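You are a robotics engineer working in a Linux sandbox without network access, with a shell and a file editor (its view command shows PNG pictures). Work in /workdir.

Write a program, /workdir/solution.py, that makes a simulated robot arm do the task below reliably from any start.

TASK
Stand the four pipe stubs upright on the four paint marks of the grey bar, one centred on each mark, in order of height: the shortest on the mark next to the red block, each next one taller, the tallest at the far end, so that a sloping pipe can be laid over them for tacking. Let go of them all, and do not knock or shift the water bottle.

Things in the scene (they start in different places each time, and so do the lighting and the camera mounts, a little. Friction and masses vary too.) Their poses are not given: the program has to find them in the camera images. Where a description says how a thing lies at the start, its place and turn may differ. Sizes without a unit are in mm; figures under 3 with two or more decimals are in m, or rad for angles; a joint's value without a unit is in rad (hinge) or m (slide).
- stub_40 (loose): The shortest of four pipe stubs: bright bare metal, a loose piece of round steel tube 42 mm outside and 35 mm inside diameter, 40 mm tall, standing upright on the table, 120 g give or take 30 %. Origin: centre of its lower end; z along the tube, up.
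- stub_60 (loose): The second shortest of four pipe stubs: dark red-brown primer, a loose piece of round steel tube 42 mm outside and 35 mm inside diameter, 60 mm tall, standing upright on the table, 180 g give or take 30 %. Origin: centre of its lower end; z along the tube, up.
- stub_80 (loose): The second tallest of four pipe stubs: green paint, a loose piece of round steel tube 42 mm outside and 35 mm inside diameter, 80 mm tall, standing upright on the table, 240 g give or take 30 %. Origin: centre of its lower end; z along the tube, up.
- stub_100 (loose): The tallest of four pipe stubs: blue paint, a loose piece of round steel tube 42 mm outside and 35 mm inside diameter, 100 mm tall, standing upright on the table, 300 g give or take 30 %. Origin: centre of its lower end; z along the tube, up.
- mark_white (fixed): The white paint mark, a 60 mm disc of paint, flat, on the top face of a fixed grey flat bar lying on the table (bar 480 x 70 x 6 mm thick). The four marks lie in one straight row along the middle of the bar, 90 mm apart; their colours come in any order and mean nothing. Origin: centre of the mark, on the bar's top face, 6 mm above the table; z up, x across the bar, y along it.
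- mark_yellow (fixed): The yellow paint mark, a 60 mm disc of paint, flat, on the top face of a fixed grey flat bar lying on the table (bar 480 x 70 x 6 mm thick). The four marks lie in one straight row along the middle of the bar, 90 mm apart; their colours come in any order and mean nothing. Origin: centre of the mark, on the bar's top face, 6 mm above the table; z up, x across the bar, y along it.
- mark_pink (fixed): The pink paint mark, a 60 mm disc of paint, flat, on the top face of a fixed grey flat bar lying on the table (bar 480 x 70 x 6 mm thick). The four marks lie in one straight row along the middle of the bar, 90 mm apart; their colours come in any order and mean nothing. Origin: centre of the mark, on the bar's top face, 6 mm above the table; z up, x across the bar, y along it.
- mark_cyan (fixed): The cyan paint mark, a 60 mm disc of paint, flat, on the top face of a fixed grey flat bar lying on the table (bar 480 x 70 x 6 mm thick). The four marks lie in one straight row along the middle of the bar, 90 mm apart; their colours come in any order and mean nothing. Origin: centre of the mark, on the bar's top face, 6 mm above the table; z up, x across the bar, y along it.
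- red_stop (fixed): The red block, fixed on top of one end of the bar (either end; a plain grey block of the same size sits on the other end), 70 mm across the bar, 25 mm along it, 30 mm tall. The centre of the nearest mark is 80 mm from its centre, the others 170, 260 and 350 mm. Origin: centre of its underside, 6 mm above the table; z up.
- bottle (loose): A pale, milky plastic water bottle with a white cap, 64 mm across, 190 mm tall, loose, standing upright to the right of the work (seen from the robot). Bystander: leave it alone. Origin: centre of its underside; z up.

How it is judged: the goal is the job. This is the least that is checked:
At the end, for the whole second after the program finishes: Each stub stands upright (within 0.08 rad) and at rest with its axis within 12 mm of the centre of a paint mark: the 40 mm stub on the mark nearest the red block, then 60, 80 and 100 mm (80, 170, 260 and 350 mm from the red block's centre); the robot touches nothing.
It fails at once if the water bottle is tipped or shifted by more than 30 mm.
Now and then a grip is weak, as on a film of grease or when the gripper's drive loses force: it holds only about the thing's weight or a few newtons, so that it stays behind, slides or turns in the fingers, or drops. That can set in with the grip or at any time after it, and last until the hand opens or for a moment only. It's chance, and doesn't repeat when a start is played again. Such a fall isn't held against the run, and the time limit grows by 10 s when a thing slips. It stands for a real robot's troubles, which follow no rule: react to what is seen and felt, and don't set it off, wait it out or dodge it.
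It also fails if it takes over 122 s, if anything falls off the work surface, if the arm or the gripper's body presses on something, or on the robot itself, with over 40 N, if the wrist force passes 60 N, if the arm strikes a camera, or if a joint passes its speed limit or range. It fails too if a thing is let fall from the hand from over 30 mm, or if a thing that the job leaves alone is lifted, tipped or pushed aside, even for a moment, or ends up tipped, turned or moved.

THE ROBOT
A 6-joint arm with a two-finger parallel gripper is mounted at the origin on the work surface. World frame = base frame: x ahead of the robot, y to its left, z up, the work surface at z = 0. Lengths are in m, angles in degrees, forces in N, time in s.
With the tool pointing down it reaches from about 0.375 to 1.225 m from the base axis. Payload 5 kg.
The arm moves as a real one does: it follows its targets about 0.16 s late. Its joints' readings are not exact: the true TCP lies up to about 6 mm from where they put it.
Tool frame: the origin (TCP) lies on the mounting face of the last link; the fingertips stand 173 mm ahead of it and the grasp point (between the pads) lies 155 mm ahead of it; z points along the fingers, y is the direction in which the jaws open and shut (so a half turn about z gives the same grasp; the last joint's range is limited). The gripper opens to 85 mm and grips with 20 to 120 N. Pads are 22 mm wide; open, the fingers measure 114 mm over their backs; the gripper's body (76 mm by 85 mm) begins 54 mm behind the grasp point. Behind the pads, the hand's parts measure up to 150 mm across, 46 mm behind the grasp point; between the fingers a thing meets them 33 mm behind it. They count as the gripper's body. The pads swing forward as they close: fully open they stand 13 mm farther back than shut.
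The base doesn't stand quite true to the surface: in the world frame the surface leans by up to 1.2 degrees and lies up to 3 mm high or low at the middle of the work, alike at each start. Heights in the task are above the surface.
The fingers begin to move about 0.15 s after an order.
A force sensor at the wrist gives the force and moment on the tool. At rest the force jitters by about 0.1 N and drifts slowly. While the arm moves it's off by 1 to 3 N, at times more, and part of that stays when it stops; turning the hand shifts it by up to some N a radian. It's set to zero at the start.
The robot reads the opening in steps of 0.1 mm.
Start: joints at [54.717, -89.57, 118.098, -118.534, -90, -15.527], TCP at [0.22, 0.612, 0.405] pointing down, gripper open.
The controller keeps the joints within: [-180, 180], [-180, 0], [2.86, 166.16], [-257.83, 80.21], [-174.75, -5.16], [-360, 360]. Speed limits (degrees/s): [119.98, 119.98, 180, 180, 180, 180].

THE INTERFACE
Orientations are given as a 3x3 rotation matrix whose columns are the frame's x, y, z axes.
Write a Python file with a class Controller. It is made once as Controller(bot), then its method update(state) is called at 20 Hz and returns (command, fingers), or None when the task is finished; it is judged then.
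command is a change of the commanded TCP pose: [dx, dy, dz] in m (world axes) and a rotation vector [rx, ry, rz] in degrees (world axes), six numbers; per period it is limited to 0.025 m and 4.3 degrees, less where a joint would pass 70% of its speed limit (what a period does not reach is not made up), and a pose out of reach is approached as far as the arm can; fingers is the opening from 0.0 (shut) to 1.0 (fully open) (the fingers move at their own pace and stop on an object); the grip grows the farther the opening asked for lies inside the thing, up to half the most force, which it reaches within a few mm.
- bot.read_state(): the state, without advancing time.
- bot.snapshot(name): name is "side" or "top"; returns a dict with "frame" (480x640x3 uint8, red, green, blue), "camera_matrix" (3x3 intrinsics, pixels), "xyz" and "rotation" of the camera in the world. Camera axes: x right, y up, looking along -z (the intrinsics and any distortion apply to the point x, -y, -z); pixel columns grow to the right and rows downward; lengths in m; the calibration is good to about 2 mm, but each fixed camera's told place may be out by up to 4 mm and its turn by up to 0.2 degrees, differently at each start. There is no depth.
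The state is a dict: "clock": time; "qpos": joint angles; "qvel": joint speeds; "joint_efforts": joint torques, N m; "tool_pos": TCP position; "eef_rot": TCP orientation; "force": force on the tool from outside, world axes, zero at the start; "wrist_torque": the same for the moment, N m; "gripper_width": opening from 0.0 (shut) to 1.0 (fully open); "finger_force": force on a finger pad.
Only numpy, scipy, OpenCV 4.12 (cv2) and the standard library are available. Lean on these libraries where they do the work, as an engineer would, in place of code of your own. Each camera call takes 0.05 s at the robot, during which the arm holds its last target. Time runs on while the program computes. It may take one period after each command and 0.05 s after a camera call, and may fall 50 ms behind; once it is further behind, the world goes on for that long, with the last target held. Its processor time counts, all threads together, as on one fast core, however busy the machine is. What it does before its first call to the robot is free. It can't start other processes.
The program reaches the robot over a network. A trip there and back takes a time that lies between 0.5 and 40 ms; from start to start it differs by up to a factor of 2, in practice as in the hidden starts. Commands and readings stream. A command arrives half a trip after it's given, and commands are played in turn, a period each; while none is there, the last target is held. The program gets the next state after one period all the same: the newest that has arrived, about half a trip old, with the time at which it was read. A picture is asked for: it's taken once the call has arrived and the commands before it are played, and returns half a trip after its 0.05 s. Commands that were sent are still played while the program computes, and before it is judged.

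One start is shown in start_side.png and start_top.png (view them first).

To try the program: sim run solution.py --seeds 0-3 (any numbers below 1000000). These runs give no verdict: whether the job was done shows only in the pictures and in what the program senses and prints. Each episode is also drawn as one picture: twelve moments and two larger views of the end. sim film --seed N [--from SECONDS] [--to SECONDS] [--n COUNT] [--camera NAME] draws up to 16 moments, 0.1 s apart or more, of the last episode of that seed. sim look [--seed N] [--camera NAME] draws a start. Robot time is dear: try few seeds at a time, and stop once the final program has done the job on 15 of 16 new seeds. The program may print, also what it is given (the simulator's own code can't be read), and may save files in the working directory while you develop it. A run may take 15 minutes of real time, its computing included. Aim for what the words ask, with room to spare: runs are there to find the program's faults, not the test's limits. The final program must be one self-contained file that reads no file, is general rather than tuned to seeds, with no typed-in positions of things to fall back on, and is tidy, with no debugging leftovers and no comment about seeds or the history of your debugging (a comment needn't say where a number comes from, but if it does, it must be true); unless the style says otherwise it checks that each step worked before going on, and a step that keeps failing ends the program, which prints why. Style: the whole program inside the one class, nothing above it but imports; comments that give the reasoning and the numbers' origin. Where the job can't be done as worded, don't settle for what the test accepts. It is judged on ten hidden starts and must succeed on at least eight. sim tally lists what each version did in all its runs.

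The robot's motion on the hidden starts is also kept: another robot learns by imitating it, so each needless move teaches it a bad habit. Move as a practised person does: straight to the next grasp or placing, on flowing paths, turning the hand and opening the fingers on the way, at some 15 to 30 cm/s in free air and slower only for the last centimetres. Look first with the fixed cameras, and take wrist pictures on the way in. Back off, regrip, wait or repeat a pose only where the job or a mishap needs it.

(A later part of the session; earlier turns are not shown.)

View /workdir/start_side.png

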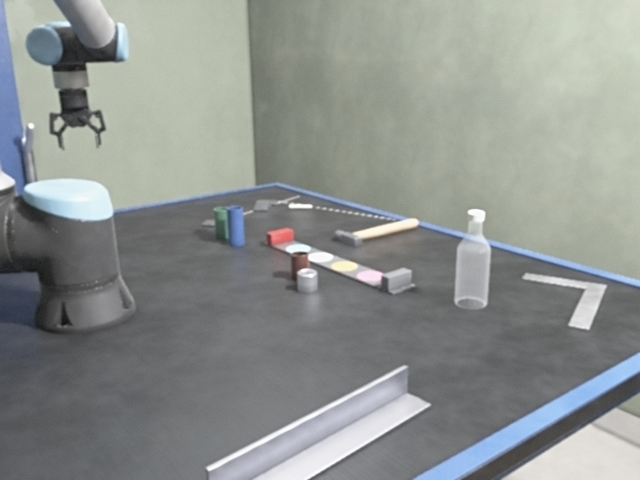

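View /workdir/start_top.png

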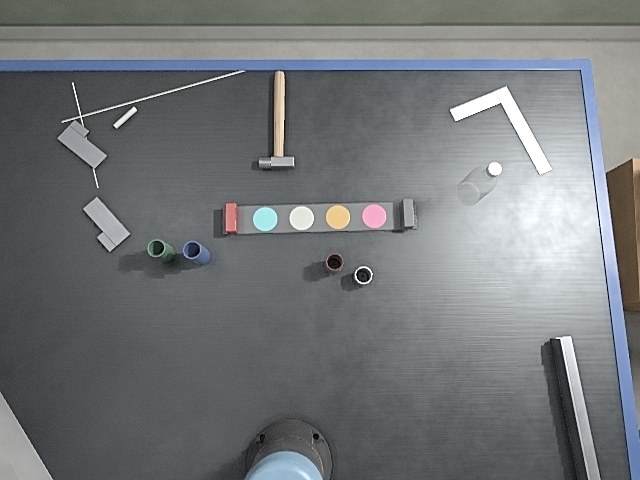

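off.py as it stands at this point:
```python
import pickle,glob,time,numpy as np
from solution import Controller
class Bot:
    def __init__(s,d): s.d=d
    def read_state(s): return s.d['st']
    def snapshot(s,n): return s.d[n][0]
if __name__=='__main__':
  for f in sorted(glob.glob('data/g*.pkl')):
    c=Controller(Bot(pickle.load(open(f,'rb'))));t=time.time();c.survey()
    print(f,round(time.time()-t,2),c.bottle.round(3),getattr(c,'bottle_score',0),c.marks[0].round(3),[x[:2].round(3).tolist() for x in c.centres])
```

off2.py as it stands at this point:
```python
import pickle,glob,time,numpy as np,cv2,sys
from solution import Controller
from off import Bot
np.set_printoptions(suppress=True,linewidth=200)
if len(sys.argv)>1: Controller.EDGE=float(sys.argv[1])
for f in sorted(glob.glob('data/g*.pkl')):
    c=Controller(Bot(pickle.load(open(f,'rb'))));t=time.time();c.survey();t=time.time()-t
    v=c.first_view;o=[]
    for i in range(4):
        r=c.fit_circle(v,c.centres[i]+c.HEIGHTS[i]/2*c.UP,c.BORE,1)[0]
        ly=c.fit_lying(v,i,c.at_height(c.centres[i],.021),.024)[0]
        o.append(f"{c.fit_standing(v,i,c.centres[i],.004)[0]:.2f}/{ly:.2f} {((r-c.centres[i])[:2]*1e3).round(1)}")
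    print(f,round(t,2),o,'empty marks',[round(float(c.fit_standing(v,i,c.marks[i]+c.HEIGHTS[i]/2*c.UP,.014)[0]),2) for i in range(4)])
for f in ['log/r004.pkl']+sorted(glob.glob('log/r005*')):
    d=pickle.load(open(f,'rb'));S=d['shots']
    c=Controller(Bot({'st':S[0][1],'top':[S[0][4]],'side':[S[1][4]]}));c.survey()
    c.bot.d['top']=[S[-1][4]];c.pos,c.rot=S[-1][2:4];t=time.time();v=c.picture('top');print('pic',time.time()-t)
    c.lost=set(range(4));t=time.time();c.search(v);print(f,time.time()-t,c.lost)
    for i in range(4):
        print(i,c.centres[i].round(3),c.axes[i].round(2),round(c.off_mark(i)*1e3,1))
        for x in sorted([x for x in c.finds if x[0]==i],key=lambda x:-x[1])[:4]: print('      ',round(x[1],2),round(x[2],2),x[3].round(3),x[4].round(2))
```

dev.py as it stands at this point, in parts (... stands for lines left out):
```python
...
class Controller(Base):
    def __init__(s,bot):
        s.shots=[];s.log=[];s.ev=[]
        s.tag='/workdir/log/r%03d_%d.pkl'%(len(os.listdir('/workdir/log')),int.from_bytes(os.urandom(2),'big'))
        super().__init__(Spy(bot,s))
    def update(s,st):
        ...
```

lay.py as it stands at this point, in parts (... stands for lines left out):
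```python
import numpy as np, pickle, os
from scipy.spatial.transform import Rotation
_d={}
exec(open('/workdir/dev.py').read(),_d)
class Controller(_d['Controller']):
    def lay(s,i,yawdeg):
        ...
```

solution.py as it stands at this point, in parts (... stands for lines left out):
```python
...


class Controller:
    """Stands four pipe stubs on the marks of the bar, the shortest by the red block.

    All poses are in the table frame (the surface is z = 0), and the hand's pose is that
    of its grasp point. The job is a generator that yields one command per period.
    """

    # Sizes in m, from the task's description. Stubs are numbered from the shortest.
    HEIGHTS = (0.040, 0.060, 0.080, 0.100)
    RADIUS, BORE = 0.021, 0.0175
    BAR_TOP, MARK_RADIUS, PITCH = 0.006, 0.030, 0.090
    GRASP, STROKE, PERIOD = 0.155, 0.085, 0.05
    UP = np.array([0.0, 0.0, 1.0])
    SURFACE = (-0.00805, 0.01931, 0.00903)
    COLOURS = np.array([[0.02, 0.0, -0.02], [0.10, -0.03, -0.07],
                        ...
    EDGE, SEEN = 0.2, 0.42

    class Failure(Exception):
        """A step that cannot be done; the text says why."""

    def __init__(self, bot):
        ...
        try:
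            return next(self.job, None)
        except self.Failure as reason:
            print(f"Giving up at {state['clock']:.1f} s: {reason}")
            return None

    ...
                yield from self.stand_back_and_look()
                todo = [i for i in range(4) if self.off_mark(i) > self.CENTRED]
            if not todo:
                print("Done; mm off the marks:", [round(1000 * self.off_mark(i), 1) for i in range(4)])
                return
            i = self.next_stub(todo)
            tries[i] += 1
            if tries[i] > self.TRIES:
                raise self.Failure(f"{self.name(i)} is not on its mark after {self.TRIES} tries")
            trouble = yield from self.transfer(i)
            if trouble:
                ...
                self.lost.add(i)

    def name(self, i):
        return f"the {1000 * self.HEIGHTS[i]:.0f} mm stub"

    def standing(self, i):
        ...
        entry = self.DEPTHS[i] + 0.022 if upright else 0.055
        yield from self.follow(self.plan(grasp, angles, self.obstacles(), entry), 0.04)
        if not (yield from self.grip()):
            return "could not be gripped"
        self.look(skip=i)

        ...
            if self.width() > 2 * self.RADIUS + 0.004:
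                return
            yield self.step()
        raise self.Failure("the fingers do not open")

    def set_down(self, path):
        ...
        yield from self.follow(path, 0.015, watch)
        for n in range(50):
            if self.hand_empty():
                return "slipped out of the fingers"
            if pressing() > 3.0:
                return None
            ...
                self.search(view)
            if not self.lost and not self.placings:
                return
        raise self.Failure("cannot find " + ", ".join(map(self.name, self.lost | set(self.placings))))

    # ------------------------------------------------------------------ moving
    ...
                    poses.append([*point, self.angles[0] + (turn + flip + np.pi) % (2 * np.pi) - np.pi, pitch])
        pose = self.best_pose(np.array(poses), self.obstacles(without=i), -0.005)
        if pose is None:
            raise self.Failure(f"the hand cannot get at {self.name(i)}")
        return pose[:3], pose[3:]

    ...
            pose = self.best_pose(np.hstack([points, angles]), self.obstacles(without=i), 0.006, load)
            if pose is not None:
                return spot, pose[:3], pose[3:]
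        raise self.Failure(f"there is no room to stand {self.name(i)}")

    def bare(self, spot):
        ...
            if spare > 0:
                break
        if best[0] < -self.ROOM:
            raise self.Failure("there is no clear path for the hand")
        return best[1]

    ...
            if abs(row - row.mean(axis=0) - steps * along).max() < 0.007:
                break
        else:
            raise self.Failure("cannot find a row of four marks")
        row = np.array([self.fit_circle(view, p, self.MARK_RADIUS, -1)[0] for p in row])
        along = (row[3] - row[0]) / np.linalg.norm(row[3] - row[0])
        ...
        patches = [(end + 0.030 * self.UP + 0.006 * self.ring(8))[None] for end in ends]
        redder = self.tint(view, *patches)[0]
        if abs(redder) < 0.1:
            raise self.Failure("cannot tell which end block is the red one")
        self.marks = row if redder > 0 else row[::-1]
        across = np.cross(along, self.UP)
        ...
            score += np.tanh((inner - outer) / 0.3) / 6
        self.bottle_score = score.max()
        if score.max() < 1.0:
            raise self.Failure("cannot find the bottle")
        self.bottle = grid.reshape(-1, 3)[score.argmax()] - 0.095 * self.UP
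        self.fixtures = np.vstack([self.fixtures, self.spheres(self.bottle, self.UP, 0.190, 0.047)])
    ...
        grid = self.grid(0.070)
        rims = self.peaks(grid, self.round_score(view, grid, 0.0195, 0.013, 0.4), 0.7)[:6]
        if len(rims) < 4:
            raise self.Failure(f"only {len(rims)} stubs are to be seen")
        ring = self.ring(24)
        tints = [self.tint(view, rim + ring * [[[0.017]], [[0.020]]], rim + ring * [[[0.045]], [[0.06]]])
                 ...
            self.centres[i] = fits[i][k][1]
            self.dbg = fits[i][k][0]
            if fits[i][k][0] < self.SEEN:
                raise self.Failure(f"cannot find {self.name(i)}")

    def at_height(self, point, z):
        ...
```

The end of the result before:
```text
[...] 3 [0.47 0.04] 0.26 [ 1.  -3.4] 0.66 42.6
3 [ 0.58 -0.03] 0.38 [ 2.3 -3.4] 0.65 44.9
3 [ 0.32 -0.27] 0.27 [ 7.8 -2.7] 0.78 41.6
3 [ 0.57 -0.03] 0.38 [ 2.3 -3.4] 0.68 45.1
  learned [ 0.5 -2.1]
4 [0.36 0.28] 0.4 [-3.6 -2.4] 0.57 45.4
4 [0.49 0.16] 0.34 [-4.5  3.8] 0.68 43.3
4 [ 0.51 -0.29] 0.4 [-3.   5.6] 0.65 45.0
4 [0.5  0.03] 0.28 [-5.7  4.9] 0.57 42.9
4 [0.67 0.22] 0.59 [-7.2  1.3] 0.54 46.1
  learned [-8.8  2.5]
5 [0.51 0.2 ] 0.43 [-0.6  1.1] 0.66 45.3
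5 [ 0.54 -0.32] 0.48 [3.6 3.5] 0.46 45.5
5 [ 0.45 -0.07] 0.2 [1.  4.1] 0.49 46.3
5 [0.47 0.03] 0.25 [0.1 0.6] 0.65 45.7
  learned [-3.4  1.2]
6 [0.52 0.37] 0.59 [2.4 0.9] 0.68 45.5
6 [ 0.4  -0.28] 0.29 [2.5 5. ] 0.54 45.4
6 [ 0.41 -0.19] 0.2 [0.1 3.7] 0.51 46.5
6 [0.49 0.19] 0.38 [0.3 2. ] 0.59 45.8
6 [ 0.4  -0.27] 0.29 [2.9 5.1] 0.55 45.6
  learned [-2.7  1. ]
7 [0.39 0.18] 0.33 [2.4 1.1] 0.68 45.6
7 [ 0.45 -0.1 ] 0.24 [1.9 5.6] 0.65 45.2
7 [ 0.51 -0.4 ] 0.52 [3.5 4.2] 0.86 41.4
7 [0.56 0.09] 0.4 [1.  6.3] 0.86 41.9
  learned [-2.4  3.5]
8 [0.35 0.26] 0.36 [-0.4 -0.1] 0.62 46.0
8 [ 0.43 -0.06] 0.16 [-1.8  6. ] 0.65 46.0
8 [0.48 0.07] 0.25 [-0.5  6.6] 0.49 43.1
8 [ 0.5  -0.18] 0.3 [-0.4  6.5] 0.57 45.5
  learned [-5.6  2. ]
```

```bash
cd /workdir; cat > solution.py <<'E'
import itertools

import cv2
import numpy as np
from scipy import optimize
from scipy.spatial.transform import Rotation


class Controller:
    """Stands four pipe stubs on the marks of the bar, the shortest by the red block.

    One look with the fixed cameras finds everything. Each stub is then taken from above,
    carried in one arc and set down by touch. The top camera checks it while the fingers
    close on the next one, which also shows how far camera and arm disagree. A stub that
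    slips is searched for and taken again, and stood up if it has fallen over.

    Poses are in the table frame (the surface is z = 0), in m and rad. The hand's pose is
    its grasp point, a yaw, and a pitch about the jaws' axis (0 is straight down). Stubs
    and marks are numbered from the red block. The job is a generator that yields one
    command per period.
    """

    # From the task's description.
    HEIGHTS = (0.040, 0.060, 0.080, 0.100)
    RADIUS, BORE = 0.021, 0.0175
    BAR_TOP, MARK_RADIUS, MARK_PITCH = 0.006, 0.030, 0.090
    GRASP, STROKE, PERIOD = 0.155, 0.085, 0.05
    UP = np.array([0.0, 0.0, 1.0])

    # Calibration of the cell. The surface's height at the base and its slopes in x and y
    # are a plane fitted to five fingertip touches (residuals about 0.1 mm). ARM_OFFSET is
    # what must be added to a place seen by the top camera to bring the hand there, as
    # measured on average; each start refines it, as the camera's error differs.
    SURFACE = (-0.00805, 0.01931, 0.00903)
    ARM_OFFSET = np.array([-0.0038, 0.0014])

    # Measured tint of each stub's rim against the table: log red, green, blue less their mean.
    TINTS = np.array([[0.02, 0.0, -0.02], [0.10, -0.03, -0.07], [-0.035, 0.06, -0.025], [-0.10, -0.03, 0.13]])
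    # Outline scores were measured at about 0.5 to 0.9 on a stub and under 0.1 on an empty mark.
    SURE, LIKELY = 0.45, 0.33

    # The grasp point's depth below a stub's top: most of the pad bears, the palm (33 mm
    # behind) stays clear, and the fingertips stay 12 mm or more above the table.
    DEPTHS = (0.010, 0.016, 0.018, 0.018)
    OPEN = 0.075  # 16 mm of play on either side of a stub
    # Table and arm are very stiff (20 N/mm and more, measured), so the grip is kept at 18 N:
    # that holds several times a stub's weight, yet lets one that meets the bar early slide
    # in the fingers. The grip was measured to grow by 21.5 N per mm of squeeze.
    GRIP, GRIP_RATE = 18.0, 21500.0
    SPEED, ACCEL, TURN_RATE = 0.28, 0.9, np.radians(70)  # the interface allows 86 degrees/s
    ROOM = 0.015  # kept from things on the way; more than camera and arm errors together
    CENTRED = 0.007  # of the 12 mm allowed; the rest covers the error of seeing it
    TRIES = 5

    class Failure(Exception):
        """A step that cannot be done; the text says why."""

    def __init__(self, bot):
        self.bot = bot
        height, slope_x, slope_y = self.SURFACE
        self.lean = Rotation.from_rotvec([slope_y, -slope_x, 0.0]).as_matrix()
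        self.origin = height * self.UP
        self.state = bot.read_state()

        # What has been commanded. At the start the arm is out of the top camera's way.
        self.pos, self.rot = self.measured_pose()
        self.angles = np.array([np.arctan2(-self.rot[0, 1], self.rot[1, 1]), 0.0])
        self.opening = self.OPEN
        self.park = self.pos

        # What is known of the scene, as the top camera sees it.
        self.eye = self.empty_scene = self.marks = self.bottle = self.fixtures = None
        self.centres, self.axes = [None] * 4, [self.UP] * 4
        self.lost = set()
        self.unchecked = {}  # stub to be looked at -> what its place tells of the offset, or None

        # Weighted equations for the camera-to-arm offset; the first is the prior, good to 3.5 mm.
        self.offset = self.ARM_OFFSET
        self.equations = [(np.eye(2) / 0.0035, self.ARM_OFFSET / 0.0035)]
        self.job = self.work()

    def update(self, state):
        self.state = state
        try:
            return next(self.job, None)
        except self.Failure as reason:
            print(f"Giving up at {state['clock']:.1f} s: {reason}")
            return None

    # ---------------------------------------------------------------- the job

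    def work(self):
        self.survey()
        tries = [0] * 4
        while True:
            if self.lost or not self.misplaced():
                yield from self.stand_back_and_look()
            if not self.misplaced():
                print("Done; mm off the marks:", [round(1000 * self.off_mark(i), 1) for i in range(4)])
                return
            i = self.next_stub()
            tries[i] += 1
            if tries[i] > self.TRIES:
                raise self.Failure(f"{self.name(i)} is not on its mark after {self.TRIES} tries")
            trouble = yield from self.transfer(i)
            if trouble:
                print(f"At {self.state['clock']:.1f} s {self.name(i)} {trouble}")
                self.lost.add(i)
                # In falling it may have struck its neighbours.
                for k in set(range(4)) - self.lost:
                    if self.apart(self.centres[k], self.centres[i]) < 0.2:
                        self.unchecked[k] = None

    def name(self, i):
        return f"the {1000 * self.HEIGHTS[i]:.0f} mm stub"

    def standing(self, i):
        return self.axes[i][2] > 0.5

    def off_mark(self, i):
        return float(self.apart(self.centres[i], self.marks[i])) if self.standing(i) else np.inf

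    def misplaced(self):
        return [i for i in range(4) if self.off_mark(i) > self.CENTRED]

    def next_stub(self):
        """The first of the order with the least empty travel; one whose mark is covered waits."""
        todo = self.misplaced()

        def cost(order):
            first = order[0]
            covered = any(self.apart(self.body(k), self.marks[first]).min() < 0.055 for k in todo if k != first)
            starts = [self.pos] + [self.marks[i] for i in order]
            return covered, sum(self.apart(self.centres[i], start) for i, start in zip(order, starts))

        return min(itertools.permutations(todo), key=cost)[0]

    def transfer(self, i):
        """Takes stub i to its mark. Returns what went wrong, or None."""
        height, upright, offset_at_pick = self.HEIGHTS[i], self.standing(i), self.offset
        self.unchecked.pop(i, None)
        grasp, angles = self.choose_grasp(i)
        straight_in = self.DEPTHS[i] + 0.022 if upright else 0.055  # from the fingertips clear of it
        yield from self.follow(self.plan(grasp, angles, self.obstacles(), straight_in), 0.04)
        if not (yield from self.grip(i)):
            return "could not be gripped"

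        # The jaws centre the stub along y; along the pads it stays where it was.
        pad_axis = self.rot[:2, 0]
        held = (self.to_arm(self.centres[i]) - self.pos) @ self.rot * [1, 0, 1]
        load = self.spheres(held, self.axes[i] @ self.rot, height)[:, :3]
        spot, goal, angles = self.choose_placing(i, held, load)
        # A lying stub needs height to swing upright in, and where its end is, is less sure.
        lift, doubt = (0.025, 0.0) if upright else (0.065, 0.003)
        path = self.plan(goal + doubt * self.UP, angles, self.obstacles(without=i), 0.03, load, lift)
        arrived = yield from self.set_down(path)
        self.centres[i], self.axes[i] = spot + height / 2 * self.UP, self.UP
        if not arrived:
            self.centres[i][:2] = self.measured_pose()[0][:2]
        yield from self.release()
        if not arrived:
            return "slipped out of the fingers"

        # With d the true offset, the stub now stands at goal - d + kept (d - offset_at_pick).
        kept = np.outer(self.rot[:2, 0], pad_axis)
        self.unchecked[i] = (kept - np.eye(2), goal[:2] - kept @ offset_at_pick) if upright else None
        return None

    def grip(self, i):
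        """Closes on stub i until the pads feel it. A grip that stays feeble is taken anew, once."""
        for attempt in range(2):
            # The stubs read 41 to 42.5 mm across, so the first squeeze is nearly always enough.
            for squeeze in (0.002, 0.004):
                self.opening = 2 * self.RADIUS - squeeze
                if self.unchecked and attempt == 0 and squeeze == 0.002:
                    yield self.step()
                    self.look(skip=i)  # takes no longer than the fingers do
                for n in range(30):
                    width = self.width()
                    yield self.step()
                    still = abs(self.width() - width) < 0.0002
                    if still and self.width() < 0.05 and self.state["finger_force"] > 0.6 * self.GRIP:
                        return True
                    if still and n > 6:
                        break
            missed = self.hand_empty()
            yield from self.release()
            if missed:
                break
        return False

    def hand_empty(self):
        return self.state["finger_force"] < 0.3 and self.width() < self.opening + 0.0002

    def release(self):
        self.opening = self.OPEN
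        for _ in range(30):
            if self.width() > 2 * self.RADIUS + 0.004:
                return
            yield self.step()
        raise self.Failure("the fingers do not open")

    def set_down(self, path):
        """Carries the stub along the path and lowers it until it bears. False if it is lost."""
        goal = path[-1, :3]
        hanging = [self.state["force"][2]]

        def pressing():
            # Against the latest readings in free air, as the sensor's error changes on the way.
            return self.state["force"][2] - np.median(hanging[-12:])

        def watch():
            if self.measured_pose()[0][2] > goal[2] + 0.003:
                hanging.append(self.state["force"][2])
                # Trim the grip on the way, seldom enough for the fingers to have answered.
                excess = self.state["finger_force"] - self.GRIP
                if len(hanging) % 8 == 0 and excess > 4.0:
                    self.opening += min(excess, 25.0) / self.GRIP_RATE
            # A stub that has slid down in the fingers meets the bar early.
            return self.hand_empty() or (self.apart(self.pos, goal) < 0.005 and pressing() > 8.0)

        yield from self.follow(path, 0.015, watch)
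        # Let the lagging arm arrive, then feel on at 4 mm/s. A greasy stub gives way without
        # pushing back, so this ends after 7 mm in any case; the camera checks the result.
        for n in range(38):
            if self.hand_empty() or pressing() > 3.0:
                break
            yield self.step(self.pos - (0.0002 if n > 2 else 0.0) * self.UP)
        return not self.hand_empty()

    def stand_back_and_look(self):
        """Withdraws just far enough to see the stubs in doubt; failing that, all the way."""
        ring = self.ring(8)
        wanted = [self.outline(i, self.centres[i], self.axes[i])[0][::3] for i in self.unchecked]
        wanted += [self.centres[i] + radius * ring for i in self.lost for radius in (0.03, 0.09)]
        level = self.angles * [1, 0]
        near = self.viewpoint(np.vstack(wanted), self.rotation(level)) if wanted else self.pos + 0.1 * self.UP
        for goal in (near, self.park):
            yield from self.follow(self.plan(goal, level, self.obstacles()), 0.08)
            yield from self.wait(2)
            self.look()
            # A stub on its side may be rolling: it is at rest once two looks agree.
            for _ in range(20):
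                if all(self.standing(i) for i in range(4)) or self.lost:
                    break
                before = np.array(self.centres)
                yield from self.wait(5)
                self.look()
                if abs(self.centres - before).max() < 0.0025:
                    break
            if not self.lost and not self.unchecked:
                return
        raise self.Failure("cannot find " + ", ".join(map(self.name, self.lost | set(self.unchecked))))

    # ---------------------------------------------------------------- moving

    def measured_pose(self):
        rot = self.lean.T @ self.state["eef_rot"]
        return self.lean.T @ (self.state["tool_pos"] - self.origin) + self.GRASP * rot[:, 2], rot

    def width(self):
        return self.state["gripper_width"] * self.STROKE

    def to_arm(self, point):
        return point + np.append(self.offset, 0.0)

    @staticmethod
    def rotation(angles):
        return Rotation.from_euler("ZY", angles).as_matrix() * [-1, 1, -1]

    def step(self, pos=None, angles=None):
        """The command that takes the hand's target to this pose, or holds it."""
        pos = self.pos if pos is None else pos
        self.angles = self.angles if angles is None else angles
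        rot = self.rotation(self.angles)
        shift = pos - self.pos - self.GRASP * (rot - self.rot)[:, 2]
        turn = Rotation.from_matrix(rot @ self.rot.T).as_rotvec(degrees=True)
        self.pos, self.rot = pos, rot
        return np.concatenate([self.lean @ shift, self.lean @ turn]), self.opening / self.STROKE

    def wait(self, periods):
        for _ in range(periods):
            yield self.step()

    def follow(self, path, end_speed, stop=None):
        """Runs along rows of (x, y, z, yaw, pitch), easing down to end_speed, until stop() is true."""
        legs = np.diff(path, axis=0)
        lengths = np.linalg.norm(legs[:, :3], axis=1) + 1e-9
        along = np.append(0.0, np.cumsum(lengths))
        bend = np.linalg.norm(np.diff(legs[:, :3] / lengths[:, None], axis=0), axis=1) / lengths[1:]
        twist = np.linalg.norm(legs[:, 3:], axis=1) / lengths
        speed = np.minimum(self.SPEED, end_speed + 3.0 * (along[-1] - along))
        speed[1:-1] = np.minimum(speed[1:-1], np.sqrt(1.5 * self.ACCEL / (bend + 1e-9)))
        for ends in (speed[:-1], speed[1:]):
            np.minimum(ends, self.TURN_RATE / (twist + 1e-9), out=ends)
        speed[[0, -1]] = 0.0
        # No place is passed faster than allows for the limit at any other.
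        speed = np.sqrt((speed ** 2 + 2 * self.ACCEL * abs(along[:, None] - along)).min(axis=1))
        times = np.append(0.0, np.cumsum(2 * lengths / (speed[1:] + speed[:-1])))
        ticks = np.linspace(0.0, times[-1], int(times[-1] / self.PERIOD) + 2)[1:]
        for pose in np.array([np.interp(ticks, times, column) for column in path.T]).T:
            if stop and stop():
                # The target runs ahead of the arm: take back what it has yet to descend.
                rise = np.clip(self.measured_pose()[0][2] - self.pos[2], 0.0, 0.024)
                yield self.step(self.pos + rise * self.UP)
                return
            yield self.step(pose[:3], pose[3:])

    # ---------------------------------------------------------------- planning

    @staticmethod
    def apart(a, b):
        """Distance seen from above."""
        return np.linalg.norm(a[..., :2] - b[..., :2], axis=-1)

    @staticmethod
    def ring(count):
        angles = np.arange(count) * 2 * np.pi / count
        return np.stack([np.cos(angles), np.sin(angles), 0 * angles], axis=1)

    @staticmethod
    def spheres(centre, axis, length, radius=RADIUS):
        """Rows of (x, y, z, radius) that stand in for a cylinder."""
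        half = (length - radius) / 2
        steps = np.linspace(-half, half, int(2 * half / radius) + 2)
        return np.column_stack([centre + steps[:, None] * axis, np.full(len(steps), radius)])

    def body(self, i):
        return self.spheres(self.centres[i], self.axes[i], self.HEIGHTS[i])

    def obstacles(self, without=None):
        stubs = [self.body(i) for i in range(4) if i != without]
        return np.vstack([self.fixtures] + stubs) + np.append(self.offset, [0.0, 0.0])

    def gaps(self, points, rots, obstacles, load=None):
        """For each pose, the gap from each obstacle to the open hand and the stub it holds."""
        # Half sizes in x and y and the extent in z from the grasp point, after the task's
        # description: fingers, their links, the gripper's body, the wrist.
        boxes = np.array([[0.012, self.OPEN / 2 + 0.015, -0.020, 0.018], [0.020, 0.075, -0.100, -0.020],
                          [0.038, 0.043, -0.155, -0.054], [0.050, 0.050, -0.330, -0.155]])
        local = (obstacles[:, :3] - points[:, None]) @ rots
        x, y, z = (local[..., k, None] for k in range(3))
        outside = [abs(x) - boxes[:, 0], abs(y) - boxes[:, 1], np.maximum(boxes[:, 2] - z, z - boxes[:, 3])]
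        gap = np.linalg.norm(np.maximum(outside, 0.0), axis=0).min(axis=-1)
        if load is not None:
            gap = np.minimum(gap, np.linalg.norm(local[:, :, None] - load, axis=-1).min(axis=-1) - self.RADIUS)
        return gap - obstacles[:, 3]

    def choose_grasp(self, i):
        centre, axis = self.to_arm(self.centres[i]), self.axes[i]
        reach, yaw = self.HEIGHTS[i] / 2 - self.DEPTHS[i], self.angles[0]
        if self.standing(i):
            poses = [[*(centre + reach * self.UP), yaw + turn, 0.0] for turn in np.radians(np.arange(-90, 90, 10))]
        else:
            # The hand leans 45 degrees over the end that is to be the top; leaning as far the
            # other way then stands the stub up. Gripping 5 mm high keeps the pads off the table.
            poses = []
            for end in (axis, -axis):
                point = centre + (reach - 0.003) * end + 0.005 * self.UP
                turn = np.arctan2(end[1], end[0]) - yaw
                for flip, pitch in ((0.0, np.pi / 4), (np.pi, -np.pi / 4)):
                    poses.append([*point, yaw + (turn + flip + np.pi) % (2 * np.pi) - np.pi, pitch])
        pose = self.best_pose(np.array(poses), self.obstacles(without=i), -0.003)
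        if pose is None:
            raise self.Failure(f"the hand cannot get at {self.name(i)}")
        return pose[:3], pose[3:]

    def choose_placing(self, i, held, load):
        """The mark or, if the hand has no room there, a bare spot to take the stub again from."""
        most = 90 if self.standing(i) else 180
        turns = np.radians(np.arange(-most, most, 10))
        angles = np.array([[self.angles[0] + turn, -self.angles[1]] for turn in turns])
        around = (self.centres[i] * [1, 1, 0] + r * ray for r in (0.05, 0.1, 0.15, 0.2) for ray in self.ring(8))
        for spot in itertools.chain([self.marks[i]], filter(self.bare, around)):
            points = self.to_arm(spot) + self.HEIGHTS[i] / 2 * self.UP - self.rotation(angles) @ held
            pose = self.best_pose(np.hstack([points, angles]), self.obstacles(without=i), 0.006, load)
            if pose is not None:
                return spot, pose[:3], pose[3:]
        raise self.Failure(f"there is no room to stand {self.name(i)}")

    def bare(self, spot):
        edges = np.linalg.norm(self.sample(self.empty_scene, "edges", self.grid(0.0, spot, 0.045)), axis=-1)
        return 0.42 < np.linalg.norm(spot) < 0.8 and np.mean(edges > 0.5) < 0.02

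    def best_pose(self, poses, obstacles, least_room, load=None):
        """Of the poses the arm can take, the least turn that leaves 22 mm of room, or else the roomiest."""
        rots = self.rotation(poses[:, 3:])
        room = self.gaps(poses[:, :3], rots, obstacles, load).min(axis=1)
        turns = poses[:, 3] - self.angles[0]
        for k in np.argsort(0.004 * abs(turns) - np.minimum(room, 0.022)):
            # The last joint ends at 360 degrees, and also makes up for the base's turning.
            if room[k] < least_room or abs(self.state["qpos"][5] - np.degrees(turns[k])) > 270:
                continue
            # A leaning hand can bring the forearm and wrist down low, or in close to the base.
            links = self.arm_links(poses[k, :3], rots[k])[2:5]
            arm = np.vstack(links)
            gap = np.linalg.norm(arm[:, None, :3] - obstacles[:, :3], axis=-1) - arm[:, 3:] - obstacles[:, 3]
            wrist_out = np.hypot(*links[0, -1, :2])
            if gap.min() > self.ROOM and (arm[:, 2] - arm[:, 3]).min() > 0.04 and 0.21 < wrist_out < 1.05:
                return poses[k]
        return None

    def plan(self, goal, angles, obstacles, straight_in=0.0, load=None, straight_out=0.04):
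        """A path straight out, over in the lowest arch that clears everything, and straight in.

        The straight parts run along the fingers, or up and down when a stub is held.
        """
        start, low = self.pos, self.pos[2] < 0.15
        leave = straight_out * low * (-self.rot[:, 2] if load is None else self.UP)
        enter = straight_in * (-self.rotation(angles)[:, 2] if load is None else self.UP)
        first, last = start + leave, goal + enter
        steps = np.linspace(0.0, 1.0, 11)[:, None]
        head = start + steps[:-1] * leave if low else np.empty((0, 3))
        tail = last - steps[1:] * enter if straight_in else np.empty((0, 3))

        # The arch is a cubic Bezier curve whose inner control points lie above its ends. Seen
        # from above it is straight, unless it must bow out to keep 0.4 m from the base.
        u = np.linspace(0.0, 1.0, 61)[:, None]
        blend = u * u * (3 - 2 * u)
        chord = first + blend * (last - first)
        a, b = complex(*first[:2]), complex(*last[:2])
        spiral = a * (b / a) ** blend
        bow = np.hstack([spiral.real, spiral.imag, chord[:, 2:]]) - chord
        for share in np.linspace(0.0, 1.0, 11):
            track = chord + share * bow
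            if np.hypot(*track.T[:2]).min() > min(0.40, abs(a), abs(b)) - 0.002:
                break
        turns = self.angles + np.pad(blend, ((len(head), len(tail)), (0, 0)), "edge") * (angles - self.angles)
        rots = self.rotation(turns[::2])

        # What is close at either end cannot be given more room than it has there.
        at_ends = self.gaps(np.array([start, goal]), rots[[0, -1]], obstacles, load)
        needed = np.minimum(self.ROOM, at_ends.min(axis=0) - 0.003)
        least = min(0.05, 0.3 * np.linalg.norm(last - first))
        best_spare, best = -self.ROOM, None
        for more in sorted(itertools.product((0.0, 0.04, 0.09, 0.16, 0.26, 0.4), repeat=2), key=sum):
            rise, fall = least * low + more[0], least * (straight_in > 0) + more[1]
            points = np.vstack([head, track + 3 * u * (1 - u) * ((1 - u) * rise + u * fall) * self.UP, tail])
            spare = (self.gaps(points[::2], rots, obstacles, load) - needed).min()
            if spare > 0:
                return np.hstack([points, turns])
            if spare > best_spare + 0.001:
                best_spare, best = spare, np.hstack([points, turns])
        if best is None:
            raise self.Failure("there is no clear path for the hand")
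        return best

    def arm_links(self, pos, rot):
        """Spheres along each link, from the upper arm to the hand, with the hand at this pose.

        The lengths are a UR10e's, which reproduce the given start pose.
        """
        tool = rot[:, 2]
        flange = pos - self.GRASP * tool
        wrist2 = flange - 0.117 * tool
        bearing = np.arctan2(wrist2[1], wrist2[0]) - np.arcsin(min(1.0, 0.174 / np.hypot(*wrist2[:2])))
        out = np.array([np.cos(bearing), np.sin(bearing), 0.0])
        left = np.cross(self.UP, out)
        back = np.cross(left, tool)
        wrist1 = wrist2 + 0.120 * back / np.linalg.norm(back)
        shoulder, upper, fore = 0.181 * self.UP, 0.613, 0.572
        ahead, rise = wrist1 @ out, wrist1[2] - shoulder[2]
        span = np.hypot(ahead, rise)
        lift = np.arctan2(rise, ahead) + np.arccos(min(1.0, (upper ** 2 + span ** 2 - fore ** 2) / (2 * upper * span)))
        elbow = shoulder + upper * (np.cos(lift) * out + np.sin(lift) * self.UP)
        joints = [(shoulder + 0.176 * left, 0.085), (elbow + 0.2 * left, 0.075), (elbow + 0.039 * left, 0.07),
                  (wrist1 - 0.145 * left, 0.055), (wrist1, 0.055), (wrist2 - 0.02 * tool, 0.055),
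                  (flange, 0.05), (pos - 0.05 * tool, 0.07)]
        joints = np.array([np.append(*joint) for joint in joints])
        return np.linspace(joints[:-1], joints[1:], 10, axis=1)

    def in_view(self, points, pos, rot, margin=0.0):
        """Whether the top camera sees all these points past the arm."""
        arm = np.vstack(self.arm_links(pos, rot))
        rays = points - self.eye
        rays /= np.linalg.norm(rays, axis=1, keepdims=True)
        to_arm = arm[:, :3] - self.eye
        return ((to_arm ** 2).sum(axis=1) - (rays @ to_arm.T) ** 2 > (arm[:, 3] + margin) ** 2).all()

    def viewpoint(self, points, rot):
        """The nearest place for the hand, well above the stubs, that leaves these points in view."""
        above = np.append(self.pos[:2], 0.18)
        for distance in np.arange(0.04, 0.5, 0.04):
            for goal in above + distance * self.ring(12):
                if (0.40 < np.hypot(*goal[:2]) < 0.8 and self.apart(goal, self.bottle) > 0.16
                        and self.in_view(points, goal, rot, 0.01)):
                    return goal
        return self.park

    # ---------------------------------------------------------------- pictures

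    def picture(self, camera):
        """A snapshot with its projection from the table frame and the layers the fits work on."""
        shot = self.bot.snapshot(camera)
        eye = self.lean.T @ (shot["xyz"] - self.origin)
        rot = np.diag([1.0, -1.0, -1.0]) @ shot["rotation"].T @ self.lean
        rgb = shot["frame"].astype(np.float32)
        logs = cv2.log(rgb + 30)  # contrasts become independent of the lighting

        # Edges as vectors at twice their normal's angle, so that dark-to-light and light-to-dark
        # count alike: the glossy stubs mirror whatever they stand on. Their length tends to 1.
        du, dv = (cv2.Scharr(logs, -1, *order, scale=1 / 32) for order in ((1, 0), (0, 1)))
        a, b = (cv2.GaussianBlur(cv2.transform(layer, np.ones((1, 3))), (0, 0), 0.6)
                for layer in (du * du - dv * dv, 2 * du * dv))
        size = cv2.magnitude(a, b)
        scale = 1 / cv2.sqrt(size * (size + 0.12 ** 2) + 1e-12)
        a, b = a * scale, b * scale
        if self.empty_scene:
            # Edges of the bar, the marks and the tools must not pass for a stub's.
            old_a, old_b = cv2.split(self.empty_scene["edges"])
            new = 1 - np.clip((a * old_a + b * old_b) / (a * a + b * b + 1e-3), 0, 1)
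            a, b = a * new, b * new
        return {"eye": eye, "matrix": shot["camera_matrix"] @ np.column_stack([rot, -rot @ eye]),
                "rgb": rgb, "light": np.maximum.reduce(cv2.split(logs)), "edges": cv2.merge([a, b])}

    @staticmethod
    def project(view, points):
        image = points @ view["matrix"][:, :3].T + view["matrix"][:, 3]
        return image[..., :2] / image[..., 2:]

    def sample(self, view, layer, points):
        return cv2.remap(view[layer], self.project(view, points).astype(np.float32), None,
                         cv2.INTER_LINEAR, borderMode=cv2.BORDER_REPLICATE)

    def at_height(self, point, z):
        """Where the top camera's ray through this point meets the height z."""
        ray = point - self.eye
        return self.eye + ray * (z - self.eye[2]) / ray[2]

    @staticmethod
    def grid(z, around=None, span=0.0, cell=0.002):
        """Points at height z around a place, or over all the table in front of the robot."""
        low, high = ((0.15, -0.7), (1.0, 0.7)) if around is None else (around[:2] - span, around[:2] + span)
        x, y = np.meshgrid(*(np.arange(a, b + cell / 2, cell) for a, b in zip(low, high)), indexing="ij")
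        return np.stack([x, y, np.full_like(x, z)], axis=-1)

    @staticmethod
    def peaks(grid, score, least):
        found = (score == cv2.dilate(score, np.ones((15, 15)))) & (score > least)
        return grid[found][np.argsort(-score[found])]

    def round_score(self, view, grid, bright, dark, contrast):
        """Near 1 where, all the way round, it is brighter at the one radius than at the other."""
        light = self.sample(view, "light", grid)
        cell = grid[1, 0, 0] - grid[0, 0, 0]
        score = 0.0
        for ray in self.ring(16)[:, :2]:
            a, b = (np.roll(light, -np.round(ray * r / cell).astype(int), (0, 1)) for r in (bright, dark))
            score = score + np.tanh((a - b) / contrast) / 16
        return score

    def tint(self, view, points, reference):
        """The colour at some points against that at others, whatever the light's colour and strength."""
        ratio = np.log(self.sample(view, "rgb", points).mean(axis=(0, 1)).clip(1)
                       / np.median(self.sample(view, "rgb", reference), axis=(0, 1)).clip(1))
        return ratio - ratio.mean()

    def outline(self, i, centre, axis):
        """Points on the edges that stub i would show the top camera, and the edges' directions."""
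        sight = self.eye - centre
        axis = axis if axis @ sight > 0 else -axis
        side = np.cross(axis, sight)
        side /= np.linalg.norm(side)
        front, half = np.cross(side, axis), self.HEIGHTS[i] / 2 * axis
        cos, sin = self.ring(20).T[:2, :, None]
        spokes, around = cos * side + sin * front, cos * front - sin * side
        shaft, lengthwise = centre + np.linspace(-0.8, 0.8, 6)[:, None] * half, np.tile(axis, (6, 1))
        parts = [(centre + half + self.RADIUS * spokes, around),
                 (centre - half + self.RADIUS * spokes[1:10], around[1:10])]
        if axis[2] > 0.5:  # the bore and the flanks
            parts.append((centre + half + self.BORE * spokes, around))
            parts += [(shaft[1::3] + self.RADIUS * spokes[k], lengthwise[1::3]) for k in (0, 10)]
        else:  # the flanks and the highlights along it, which tell its length from its width
            parts += [(shaft + self.RADIUS * spokes[k], lengthwise) for k in (0, 4, 6, 10)]
        return [np.vstack(column) for column in zip(*parts)]

    def match(self, view, i, centre, axes, span, cell):
        """The (score, centre, axis) at which stub i's outline best follows the picture's edges."""
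        shifts = self.grid(0.0, np.zeros(2), span, cell).reshape(-1, 3)
        fits = []
        for axis in axes:
            points, tangents = self.outline(i, centre, axis)
            du, dv = (self.project(view, points + 0.001 * tangents) - self.project(view, points)).T
            normal = 2 * np.arctan2(du, -dv)
            edges = self.sample(view, "edges", points + shifts[:, None])
            score = (edges[..., 0] * np.cos(normal) + edges[..., 1] * np.sin(normal)).mean(axis=1)
            fits.append((score.max(), centre + shifts[score.argmax()], axis))
        return max(fits, key=lambda fit: fit[0])

    def fit_stub(self, view, i, centre, axes, span):
        _, centre, axis = self.match(view, i, centre, axes, span, 0.002 if len(axes) == 1 else 0.003)
        if axis[2] > 0.5:
            return self.match(view, i, centre, [axis], 0.002, 0.0005)
        turns = Rotation.from_rotvec(np.arange(-8, 9, 2)[:, None] * self.UP, degrees=True)
        return self.match(view, i, centre, turns.apply(axis), 0.004, 0.001)

    # ---------------------------------------------------------------- finding things

    def survey(self):
        top, side = self.picture("top"), self.picture("side")
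        self.eye = top["eye"]
        self.fixtures = np.vstack([self.find_bar(top), self.find_bottle(top, side)])
        self.find_stubs(top)
        # With the stubs rubbed out, this picture shows the edges that will never move.
        for i in range(4):
            hull = cv2.convexHull(self.project(top, self.outline(i, self.centres[i], self.UP)[0]).astype(np.int32))
            cv2.fillConvexPoly(top["edges"], hull, (0, 0))
            cv2.polylines(top["edges"], [hull], True, (0, 0), 7)
        self.empty_scene = top

    def find_bar(self, view):
        """Finds the marks, four bright discs in an even row. Returns the end blocks as obstacles."""
        grid = self.grid(self.BAR_TOP)
        score = self.round_score(view, grid, self.MARK_RADIUS - 0.004, self.MARK_RADIUS + 0.004, 0.2)
        steps = (np.arange(4)[:, None] - 1.5) * self.MARK_PITCH
        for four in itertools.combinations(self.peaks(grid, score, 0.45)[:10], 4):
            row = np.array(sorted(four, key=lambda disc: disc[1]))
            along = (row[3] - row[0]) / np.linalg.norm(row[3] - row[0])
            if abs(row - row.mean(axis=0) - steps * along).max() < 0.007:
                break
        else:
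            raise self.Failure("cannot find a row of four marks")
        row = np.array([self.fit_mark(view, disc) for disc in row])
        along = (row[3] - row[0]) / np.linalg.norm(row[3] - row[0])

        # The blocks, 70 x 25 x 30 mm, stand 80 mm beyond the outer marks.
        ends = [row[0] - 0.080 * along, row[3] + 0.080 * along]
        redder = self.tint(view, *[(end + 0.030 * self.UP + 0.006 * self.ring(8))[None] for end in ends])[0]
        if abs(redder) < 0.1:
            raise self.Failure("cannot tell which end block is the red one")
        self.marks = row if redder > 0 else row[::-1]
        return np.vstack([self.spheres(end + 0.015 * self.UP, np.cross(along, self.UP), 0.070, 0.020) for end in ends])

    def fit_mark(self, view, centre):
        """Fits a circle to where the brightness falls fastest; a shadow or a stub may hide part."""
        rays = self.ring(36)
        model = np.column_stack([rays[:, :2], np.ones(len(rays))])
        for span in (0.006, 0.004):
            radii = self.MARK_RADIUS + np.arange(-span, span, 0.00025)
            profile = self.sample(view, "rgb", centre + rays[:, None] * radii[:, None]).sum(axis=-1)
            edge = radii[4:-4][np.argmax(profile[:, :-8] - profile[:, 8:], axis=1)]
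            fit = optimize.least_squares(lambda x: model @ x - edge, [0.0, 0.0, self.MARK_RADIUS],
                                         loss="cauchy", f_scale=0.0007, max_nfev=12)
            centre = centre + np.append(fit.x[:2], 0.0)
        return centre

    def find_bottle(self, top, side):
        """Finds the bottle by its white cap from above and its pale flanks from the side.

        Each view scores up to 1; glare on the table can wash out the cap. Returns it as obstacles.
        """
        height = 0.190
        grid = self.grid(height, cell=0.004)
        score = self.round_score(top, grid, 0.010, 0.020, 0.2)
        across = np.cross(grid - side["eye"], self.UP)
        across /= np.linalg.norm(across, axis=-1, keepdims=True)
        for z, sign in itertools.product((0.02, 0.06, 0.10), (-1, 1)):
            inner, outer = (self.sample(side, "light", grid + (z - height) * self.UP + sign * radius * across)
                            for radius in (0.026, 0.039))
            score += np.tanh((inner - outer) / 0.3) / 6
        if score.max() < 1.0:
            raise self.Failure("cannot find the bottle")
        self.bottle = grid.reshape(-1, 3)[score.argmax()] - height * self.UP
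        # Body and neck, 12 to 15 mm fatter than they are.
        return np.vstack([self.spheres(self.bottle + 0.065 * self.UP, self.UP, 0.130, 0.044),
                          self.spheres(self.bottle + 0.165 * self.UP, self.UP, 0.050, 0.030)])

    def find_stubs(self, view):
        """On the table a stub is a bright rim round a dark bore; its colour tells which it is."""
        grid = self.grid(np.mean(self.HEIGHTS))
        rims = self.peaks(grid, self.round_score(view, grid, 0.0195, 0.013, 0.4), 0.65)[:6]
        if len(rims) < 4:
            raise self.Failure(f"only {len(rims)} stubs are to be seen")
        ring = self.ring(24)
        tints = [self.tint(view, rim + ring * [[[0.017]], [[0.020]]], rim + ring * [[[0.045]], [[0.06]]])
                 for rim in rims]
        fits = [[self.fit_stub(view, i, self.at_height(rim, height) - height / 2 * self.UP, [self.UP], 0.004)
                 for rim in rims] for i, height in enumerate(self.HEIGHTS)]
        scores = np.array([[fit[0] for fit in row] for row in fits])
        misfit = np.linalg.norm(self.TINTS[:, None] - tints, axis=2) - 0.3 * scores
        for i, k in zip(*optimize.linear_sum_assignment(misfit)):
            if scores[i, k] < self.SURE:
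                raise self.Failure(f"cannot find {self.name(i)}")
            self.centres[i] = fits[i][k][1]

    def look(self, skip=None):
        """Checks that each stub in view is where it should be, and searches for those that are not."""
        view = self.picture("top")
        for i in set(range(4)) - self.lost - {skip}:
            if not self.in_view(self.outline(i, self.centres[i], self.axes[i])[0], self.pos, self.rot):
                continue
            score, centre, axis = self.fit_stub(view, i, self.centres[i], [self.axes[i]], 0.014)
            lesson = self.unchecked.pop(i, None)
            if score < self.SURE:
                self.lost.add(i)
                continue
            self.centres[i], self.axes[i] = centre, axis
            if lesson:
                self.learn_offset(lesson[0], centre[:2] - lesson[1])
        if self.lost and skip is None:
            self.search(view)

    def learn_offset(self, matrix, seen):
        """Adds the equation matrix @ offset = seen, taken as good to 1.5 mm, unless it is far out."""
        if np.linalg.norm(matrix @ self.offset - seen) < 0.014:
            self.equations.append((matrix / 0.0015, seen / 0.0015))
            matrices, values = zip(*self.equations)
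            self.offset = np.linalg.lstsq(np.vstack(matrices), np.concatenate(values), rcond=None)[0]

    def search(self, view):
        """Tries the lost stubs, standing and lying, where they were and wherever there are new edges."""
        height, cell = 0.03, 0.004
        grid = self.grid(height, cell=cell)
        fresh = np.linalg.norm(self.sample(view, "edges", grid), axis=-1)
        known = [self.body(i) for i in range(4) if i not in self.lost]
        for sphere in np.vstack([*self.arm_links(self.pos, self.rot), *known]):
            row, column = (self.at_height(sphere[:3], height) - grid[0, 0])[:2] / cell
            size = (sphere[3] + 0.008) * (self.eye[2] - height) / (self.eye[2] - sphere[2]) / cell
            cv2.circle(fresh, (round(column), round(row)), round(size), 0.0, -1)
        spots = list(self.peaks(grid, cv2.GaussianBlur(fresh, (0, 0), 5), 0.1)[:2 + len(self.lost)])

        finds = []
        for i in self.lost:
            shapes = (([self.UP], self.HEIGHTS[i] / 2), (self.ring(36)[:18], self.RADIUS))
            for spot, (axes, middle) in itertools.product(spots + [self.centres[i]], shapes):
                score, centre, axis = self.fit_stub(view, i, self.at_height(spot, middle), axes, 0.024)
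                centre = self.at_height(centre, middle + self.floor(centre))
                body = self.spheres(centre, axis, self.HEIGHTS[i])[:, :3]
                if score > self.LIKELY and self.in_view(body, self.pos, self.rot):
                    # Colour and nearness decide between stubs of much the same outline.
                    tint = self.tint(view, body[:, None] + 0.012 * self.ring(12), self.grid(0.0, centre, 0.15, 0.02))
                    score += 0.2 * np.exp(-np.linalg.norm(tint - 1.5 * self.TINTS[i]) / 0.15)
                    score -= 0.5 * min(0.15, self.apart(centre, self.centres[i]))
                    finds.append((score, i, centre, axis, body))
        for _, i, centre, axis, body in sorted(finds, key=lambda find: -find[0]):
            if i in self.lost and all(self.apart(body[:, None], other).min() > 0.03 for other in known):
                self.centres[i], self.axes[i] = centre, axis
                self.lost.remove(i)
                known.append(body)

    def floor(self, point):
        """The height of what a stub at this point rests on: the 480 x 70 mm bar, or the table."""
        along = (self.marks[3] - self.marks[0]) / (3 * self.MARK_PITCH)
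        from_middle = point - self.marks.mean(axis=0)
        on_bar = abs(from_middle @ along) < 0.24 and abs(from_middle @ np.cross(along, self.UP)) < 0.04
        return self.BAR_TOP if on_bar else 0.0
E
cat > dev.py <<'E'
import numpy as np, pickle, os, time
_ns={}
exec(open('/workdir/solution.py').read(),_ns)
Base=_ns['Controller']
class Spy:
    def __init__(s,bot,c): s.b=bot;s.c=c
    def read_state(s): return s.b.read_state()
    def snapshot(s,n):
        r=s.b.snapshot(n); s.c.shots.append((n,s.c.state,s.c.pos.copy(),s.c.rot.copy(),r,[None if c is None else c.copy() for c in s.c.centres])); return r
class Controller(Base):
    def __init__(s,bot):
        s.shots=[];s.log=[];s.fits=[]
        s.tag='/workdir/log/s%03d_%d.pkl'%(len(os.listdir('/workdir/log')),int.from_bytes(os.urandom(2),'big'))
        super().__init__(Spy(bot,s))
    def update(s,st):
        t=time.process_time()
        r=super().update(st)
        s.log.append((st,s.pos.copy(),s.opening,time.process_time()-t))
        if r is None:
            print(s.tag,'offset',(s.offset*1e3).round(1),'slow',[(round(l[0]['clock'],1),round(l[3],2)) for l in s.log if l[3]>.09])
            pickle.dump(dict(log=s.log,shots=s.shots,marks=s.marks,rows=s.equations,centres=s.centres),open(s.tag,'wb'))
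        return r
    def transfer(s,i):
        print('transfer',i,round(s.state['clock'],1),(s.centres[i]*1e3).round(),s.axes[i].round(2))
        return (yield from super().transfer(i))
    def set_down(s,path):
        g=f"  grip {s.state['clock']:.1f} w {s.width()*1e3:.1f} F {s.state['finger_force']:.0f} {np.degrees(s.angles).round()} trk {np.linalg.norm(s.measured_pose()[0]-s.pos)*1e3:.1f}"
        n=len(s.log);goal=path[-1,:3];r=yield from super().set_down(path)
        print(g,'| down',round(s.state['clock'],1),r,((s.measured_pose()[0]-goal)*1e3).round(1),'Fz',round(max(l[0]['force'][2] for l in s.log[-8:]),1),'F',round(s.state['finger_force']),np.degrees(s.angles).round(),'apex',round(path[:,2].max()*1e3));return r
    def fit_stub(s,v,i,*a):
        r=super().fit_stub(v,i,*a);s.fits.append((i,round(float(r[0]),2),'S' if r[2][2]>.5 else 'L'));return r
    def look(s,skip=None):
        s.fits=[];super().look(skip)
        print('  look',sorted(s.fits,key=lambda f:-f[1])[:8],[round(s.off_mark(i)*1e3,1) for i in range(4)],(s.offset*1e3).round(1),s.lost or '')
E
cat > t_yaw.py <<'E'
import numpy as np
_d={}
exec(open('/workdir/dev.py').read(),_d)
class Controller(_d['Controller']):
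    n=0
    def choose_grasp(s,i):
        s.n+=1;a=s.angles.copy()
        if s.n in(1,3): s.angles=np.array([np.radians(-20 if s.n==1 else -110),0.])
        r=super().choose_grasp(i);s.angles=a;return r
    def plan(s,goal,angles,obs,si=0.,load=None,so=.04):
        if load is not None and s.n==3: goal=goal-.018*s.UP
        return super().plan(goal,angles,obs,si,load,so)
E
cat > off2.py <<'E'
import pickle,glob,time,numpy as np,cv2,sys
from solution import Controller
from off import Bot
np.set_printoptions(suppress=True,linewidth=200)
for f in sorted(glob.glob('log/r005*')):
    d=pickle.load(open(f,'rb'));S=d['shots']
    c=Controller(Bot({'st':S[0][1],'top':[S[0][4]],'side':[S[1][4]]}));c.survey()
    c.bot.d['top']=[S[-1][4]];c.pos,c.rot=S[-1][2:4];t=time.time();c.look();print(f,time.time()-t,c.lost)
    v=c.picture('top')
    for i in range(4): print(i,c.centres[i].round(3),c.axes[i].round(2),c.fit_stub(v,i,c.centres[i],[c.axes[i]],.014)[0].round(2),c.fit_stub(v,i,c.at_height(c.centres[i],c.HEIGHTS[i]/2),[c.UP],.03)[0].round(2))
    print('bare',np.mean([c.bare(p) for p in c.grid(0,np.array([.45,0]),.1,.02).reshape(-1,3)]))
# FK check
q=np.radians([54.717,-89.57,118.098,-118.534,-90,-15.527]);T=np.eye(4)
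for t,d,a,al in zip(q,[.181,0,0,.174,.12,.117],[0,-.613,-.572,0,0,0],[np.pi/2,0,0,np.pi/2,-np.pi/2,0]):
    c,s=np.cos(t),np.sin(t);T=T@np.array([[c,-s*np.cos(al),s*np.sin(al),a*c],[s,c*np.cos(al),-c*np.sin(al),a*s],[0,np.sin(al),np.cos(al),d],[0,0,0,1]])
print(T[:3,3])
E
python3 off.py; python3 off2.py
```

```text
data/g00.pkl 0.32 [ 0.582 -0.424  0.   ] 0 [0.646 0.166 0.006] [[0.536, 0.143], [0.51, -0.074], [0.431, 0.247], [0.424, -0.394]]
data/g01.pkl 0.24 [ 0.618 -0.452  0.   ] 0 [0.639 0.16  0.006] [[0.458, 0.183], [0.315, -0.269], [0.465, 0.044], [0.573, -0.033]]
data/g02.pkl 0.24 [ 0.542 -0.412  0.   ] 0 [ 0.623 -0.047  0.006] [[0.512, -0.293], [0.484, 0.161], [0.51, 0.025], [0.359, 0.276]]
data/g03.pkl 0.26 [ 0.642 -0.472  0.   ] 0 [ 0.631 -0.12   0.006] [[0.395, 0.375], [0.49, -0.328], [0.417, 0.069], [0.479, -0.044]]
data/g04.pkl 0.25 [ 0.598 -0.428  0.   ] 0 [0.677 0.132 0.006] [[0.437, 0.102], [0.456, -0.244], [0.449, 0.26], [0.473, -0.091]]
data/g05.pkl 0.25 [ 0.594 -0.444  0.   ] 0 [0.665 0.111 0.006] [[0.45, -0.075], [0.476, 0.03], [0.539, -0.323], [0.512, 0.201]]
data/g06.pkl 0.27 [ 0.662 -0.408  0.   ] 0 [ 0.567 -0.266  0.006] [[0.495, 0.188], [0.521, 0.366], [0.414, -0.19], [0.398, -0.278]]
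data/g07.pkl 0.29 [ 0.606 -0.448  0.   ] 0 [0.627 0.016 0.006] [[0.354, 0.256], [0.487, 0.069], [0.433, -0.063], [0.506, -0.181]]
data/g08.pkl 0.3 [ 0.63  -0.392  0.   ] 0 [0.671 0.151 0.006] [[0.566, 0.084], [0.389, 0.178], [0.511, -0.398], [0.455, -0.099]]
data/g09.pkl 0.3 [ 0.622 -0.46   0.   ] 0 [0.657 0.126 0.006] [[0.511, 0.102], [0.438, -0.056], [0.364, 0.315], [0.49, -0.286]]
data/g10.pkl 0.29 [ 0.53  -0.372  0.   ] 0 [ 0.563 -0.173  0.006] [[0.49, 0.142], [0.34, 0.281], [0.423, -0.043], [0.424, -0.284]]
data/g11.pkl 0.21 [ 0.586 -0.42   0.   ] 0 [ 0.587 -0.146  0.006] [[0.483, -0.123], [0.537, 0.059], [0.356, -0.299], [0.367, 0.317]]
log/r005_16696.pkl 1.0763494968414307 set()
0 [0.403 0.365 0.021] [0.98 0.21 0.  ] 0.64 0.41
1 [ 0.501 -0.345  0.021] [-0.93  0.37  0.  ] 0.61 0.21
2 [0.422 0.072 0.021] [0.85 0.53 0.  ] 0.57 0.31
3 [ 0.47  -0.045  0.021] [-0.98  0.17  0.  ] 0.67 0.3
bare 0.17355371900826447
log/r005_4974.pkl 0.8156845569610596 set()
0 [0.446 0.099 0.02 ] [0. 0. 1.] 0.46 0.46
1 [ 0.48  -0.226  0.021] [-0.95  0.31  0.  ] 0.68 0.3
2 [0.451 0.262 0.021] [0.88 0.47 0.  ] 0.61 0.3
3 [ 0.466 -0.091  0.021] [-0.98  0.21  0.  ] 0.69 0.25
bare 0.19008264462809918
[-0.22022108 -0.61246362  0.40381487]
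```

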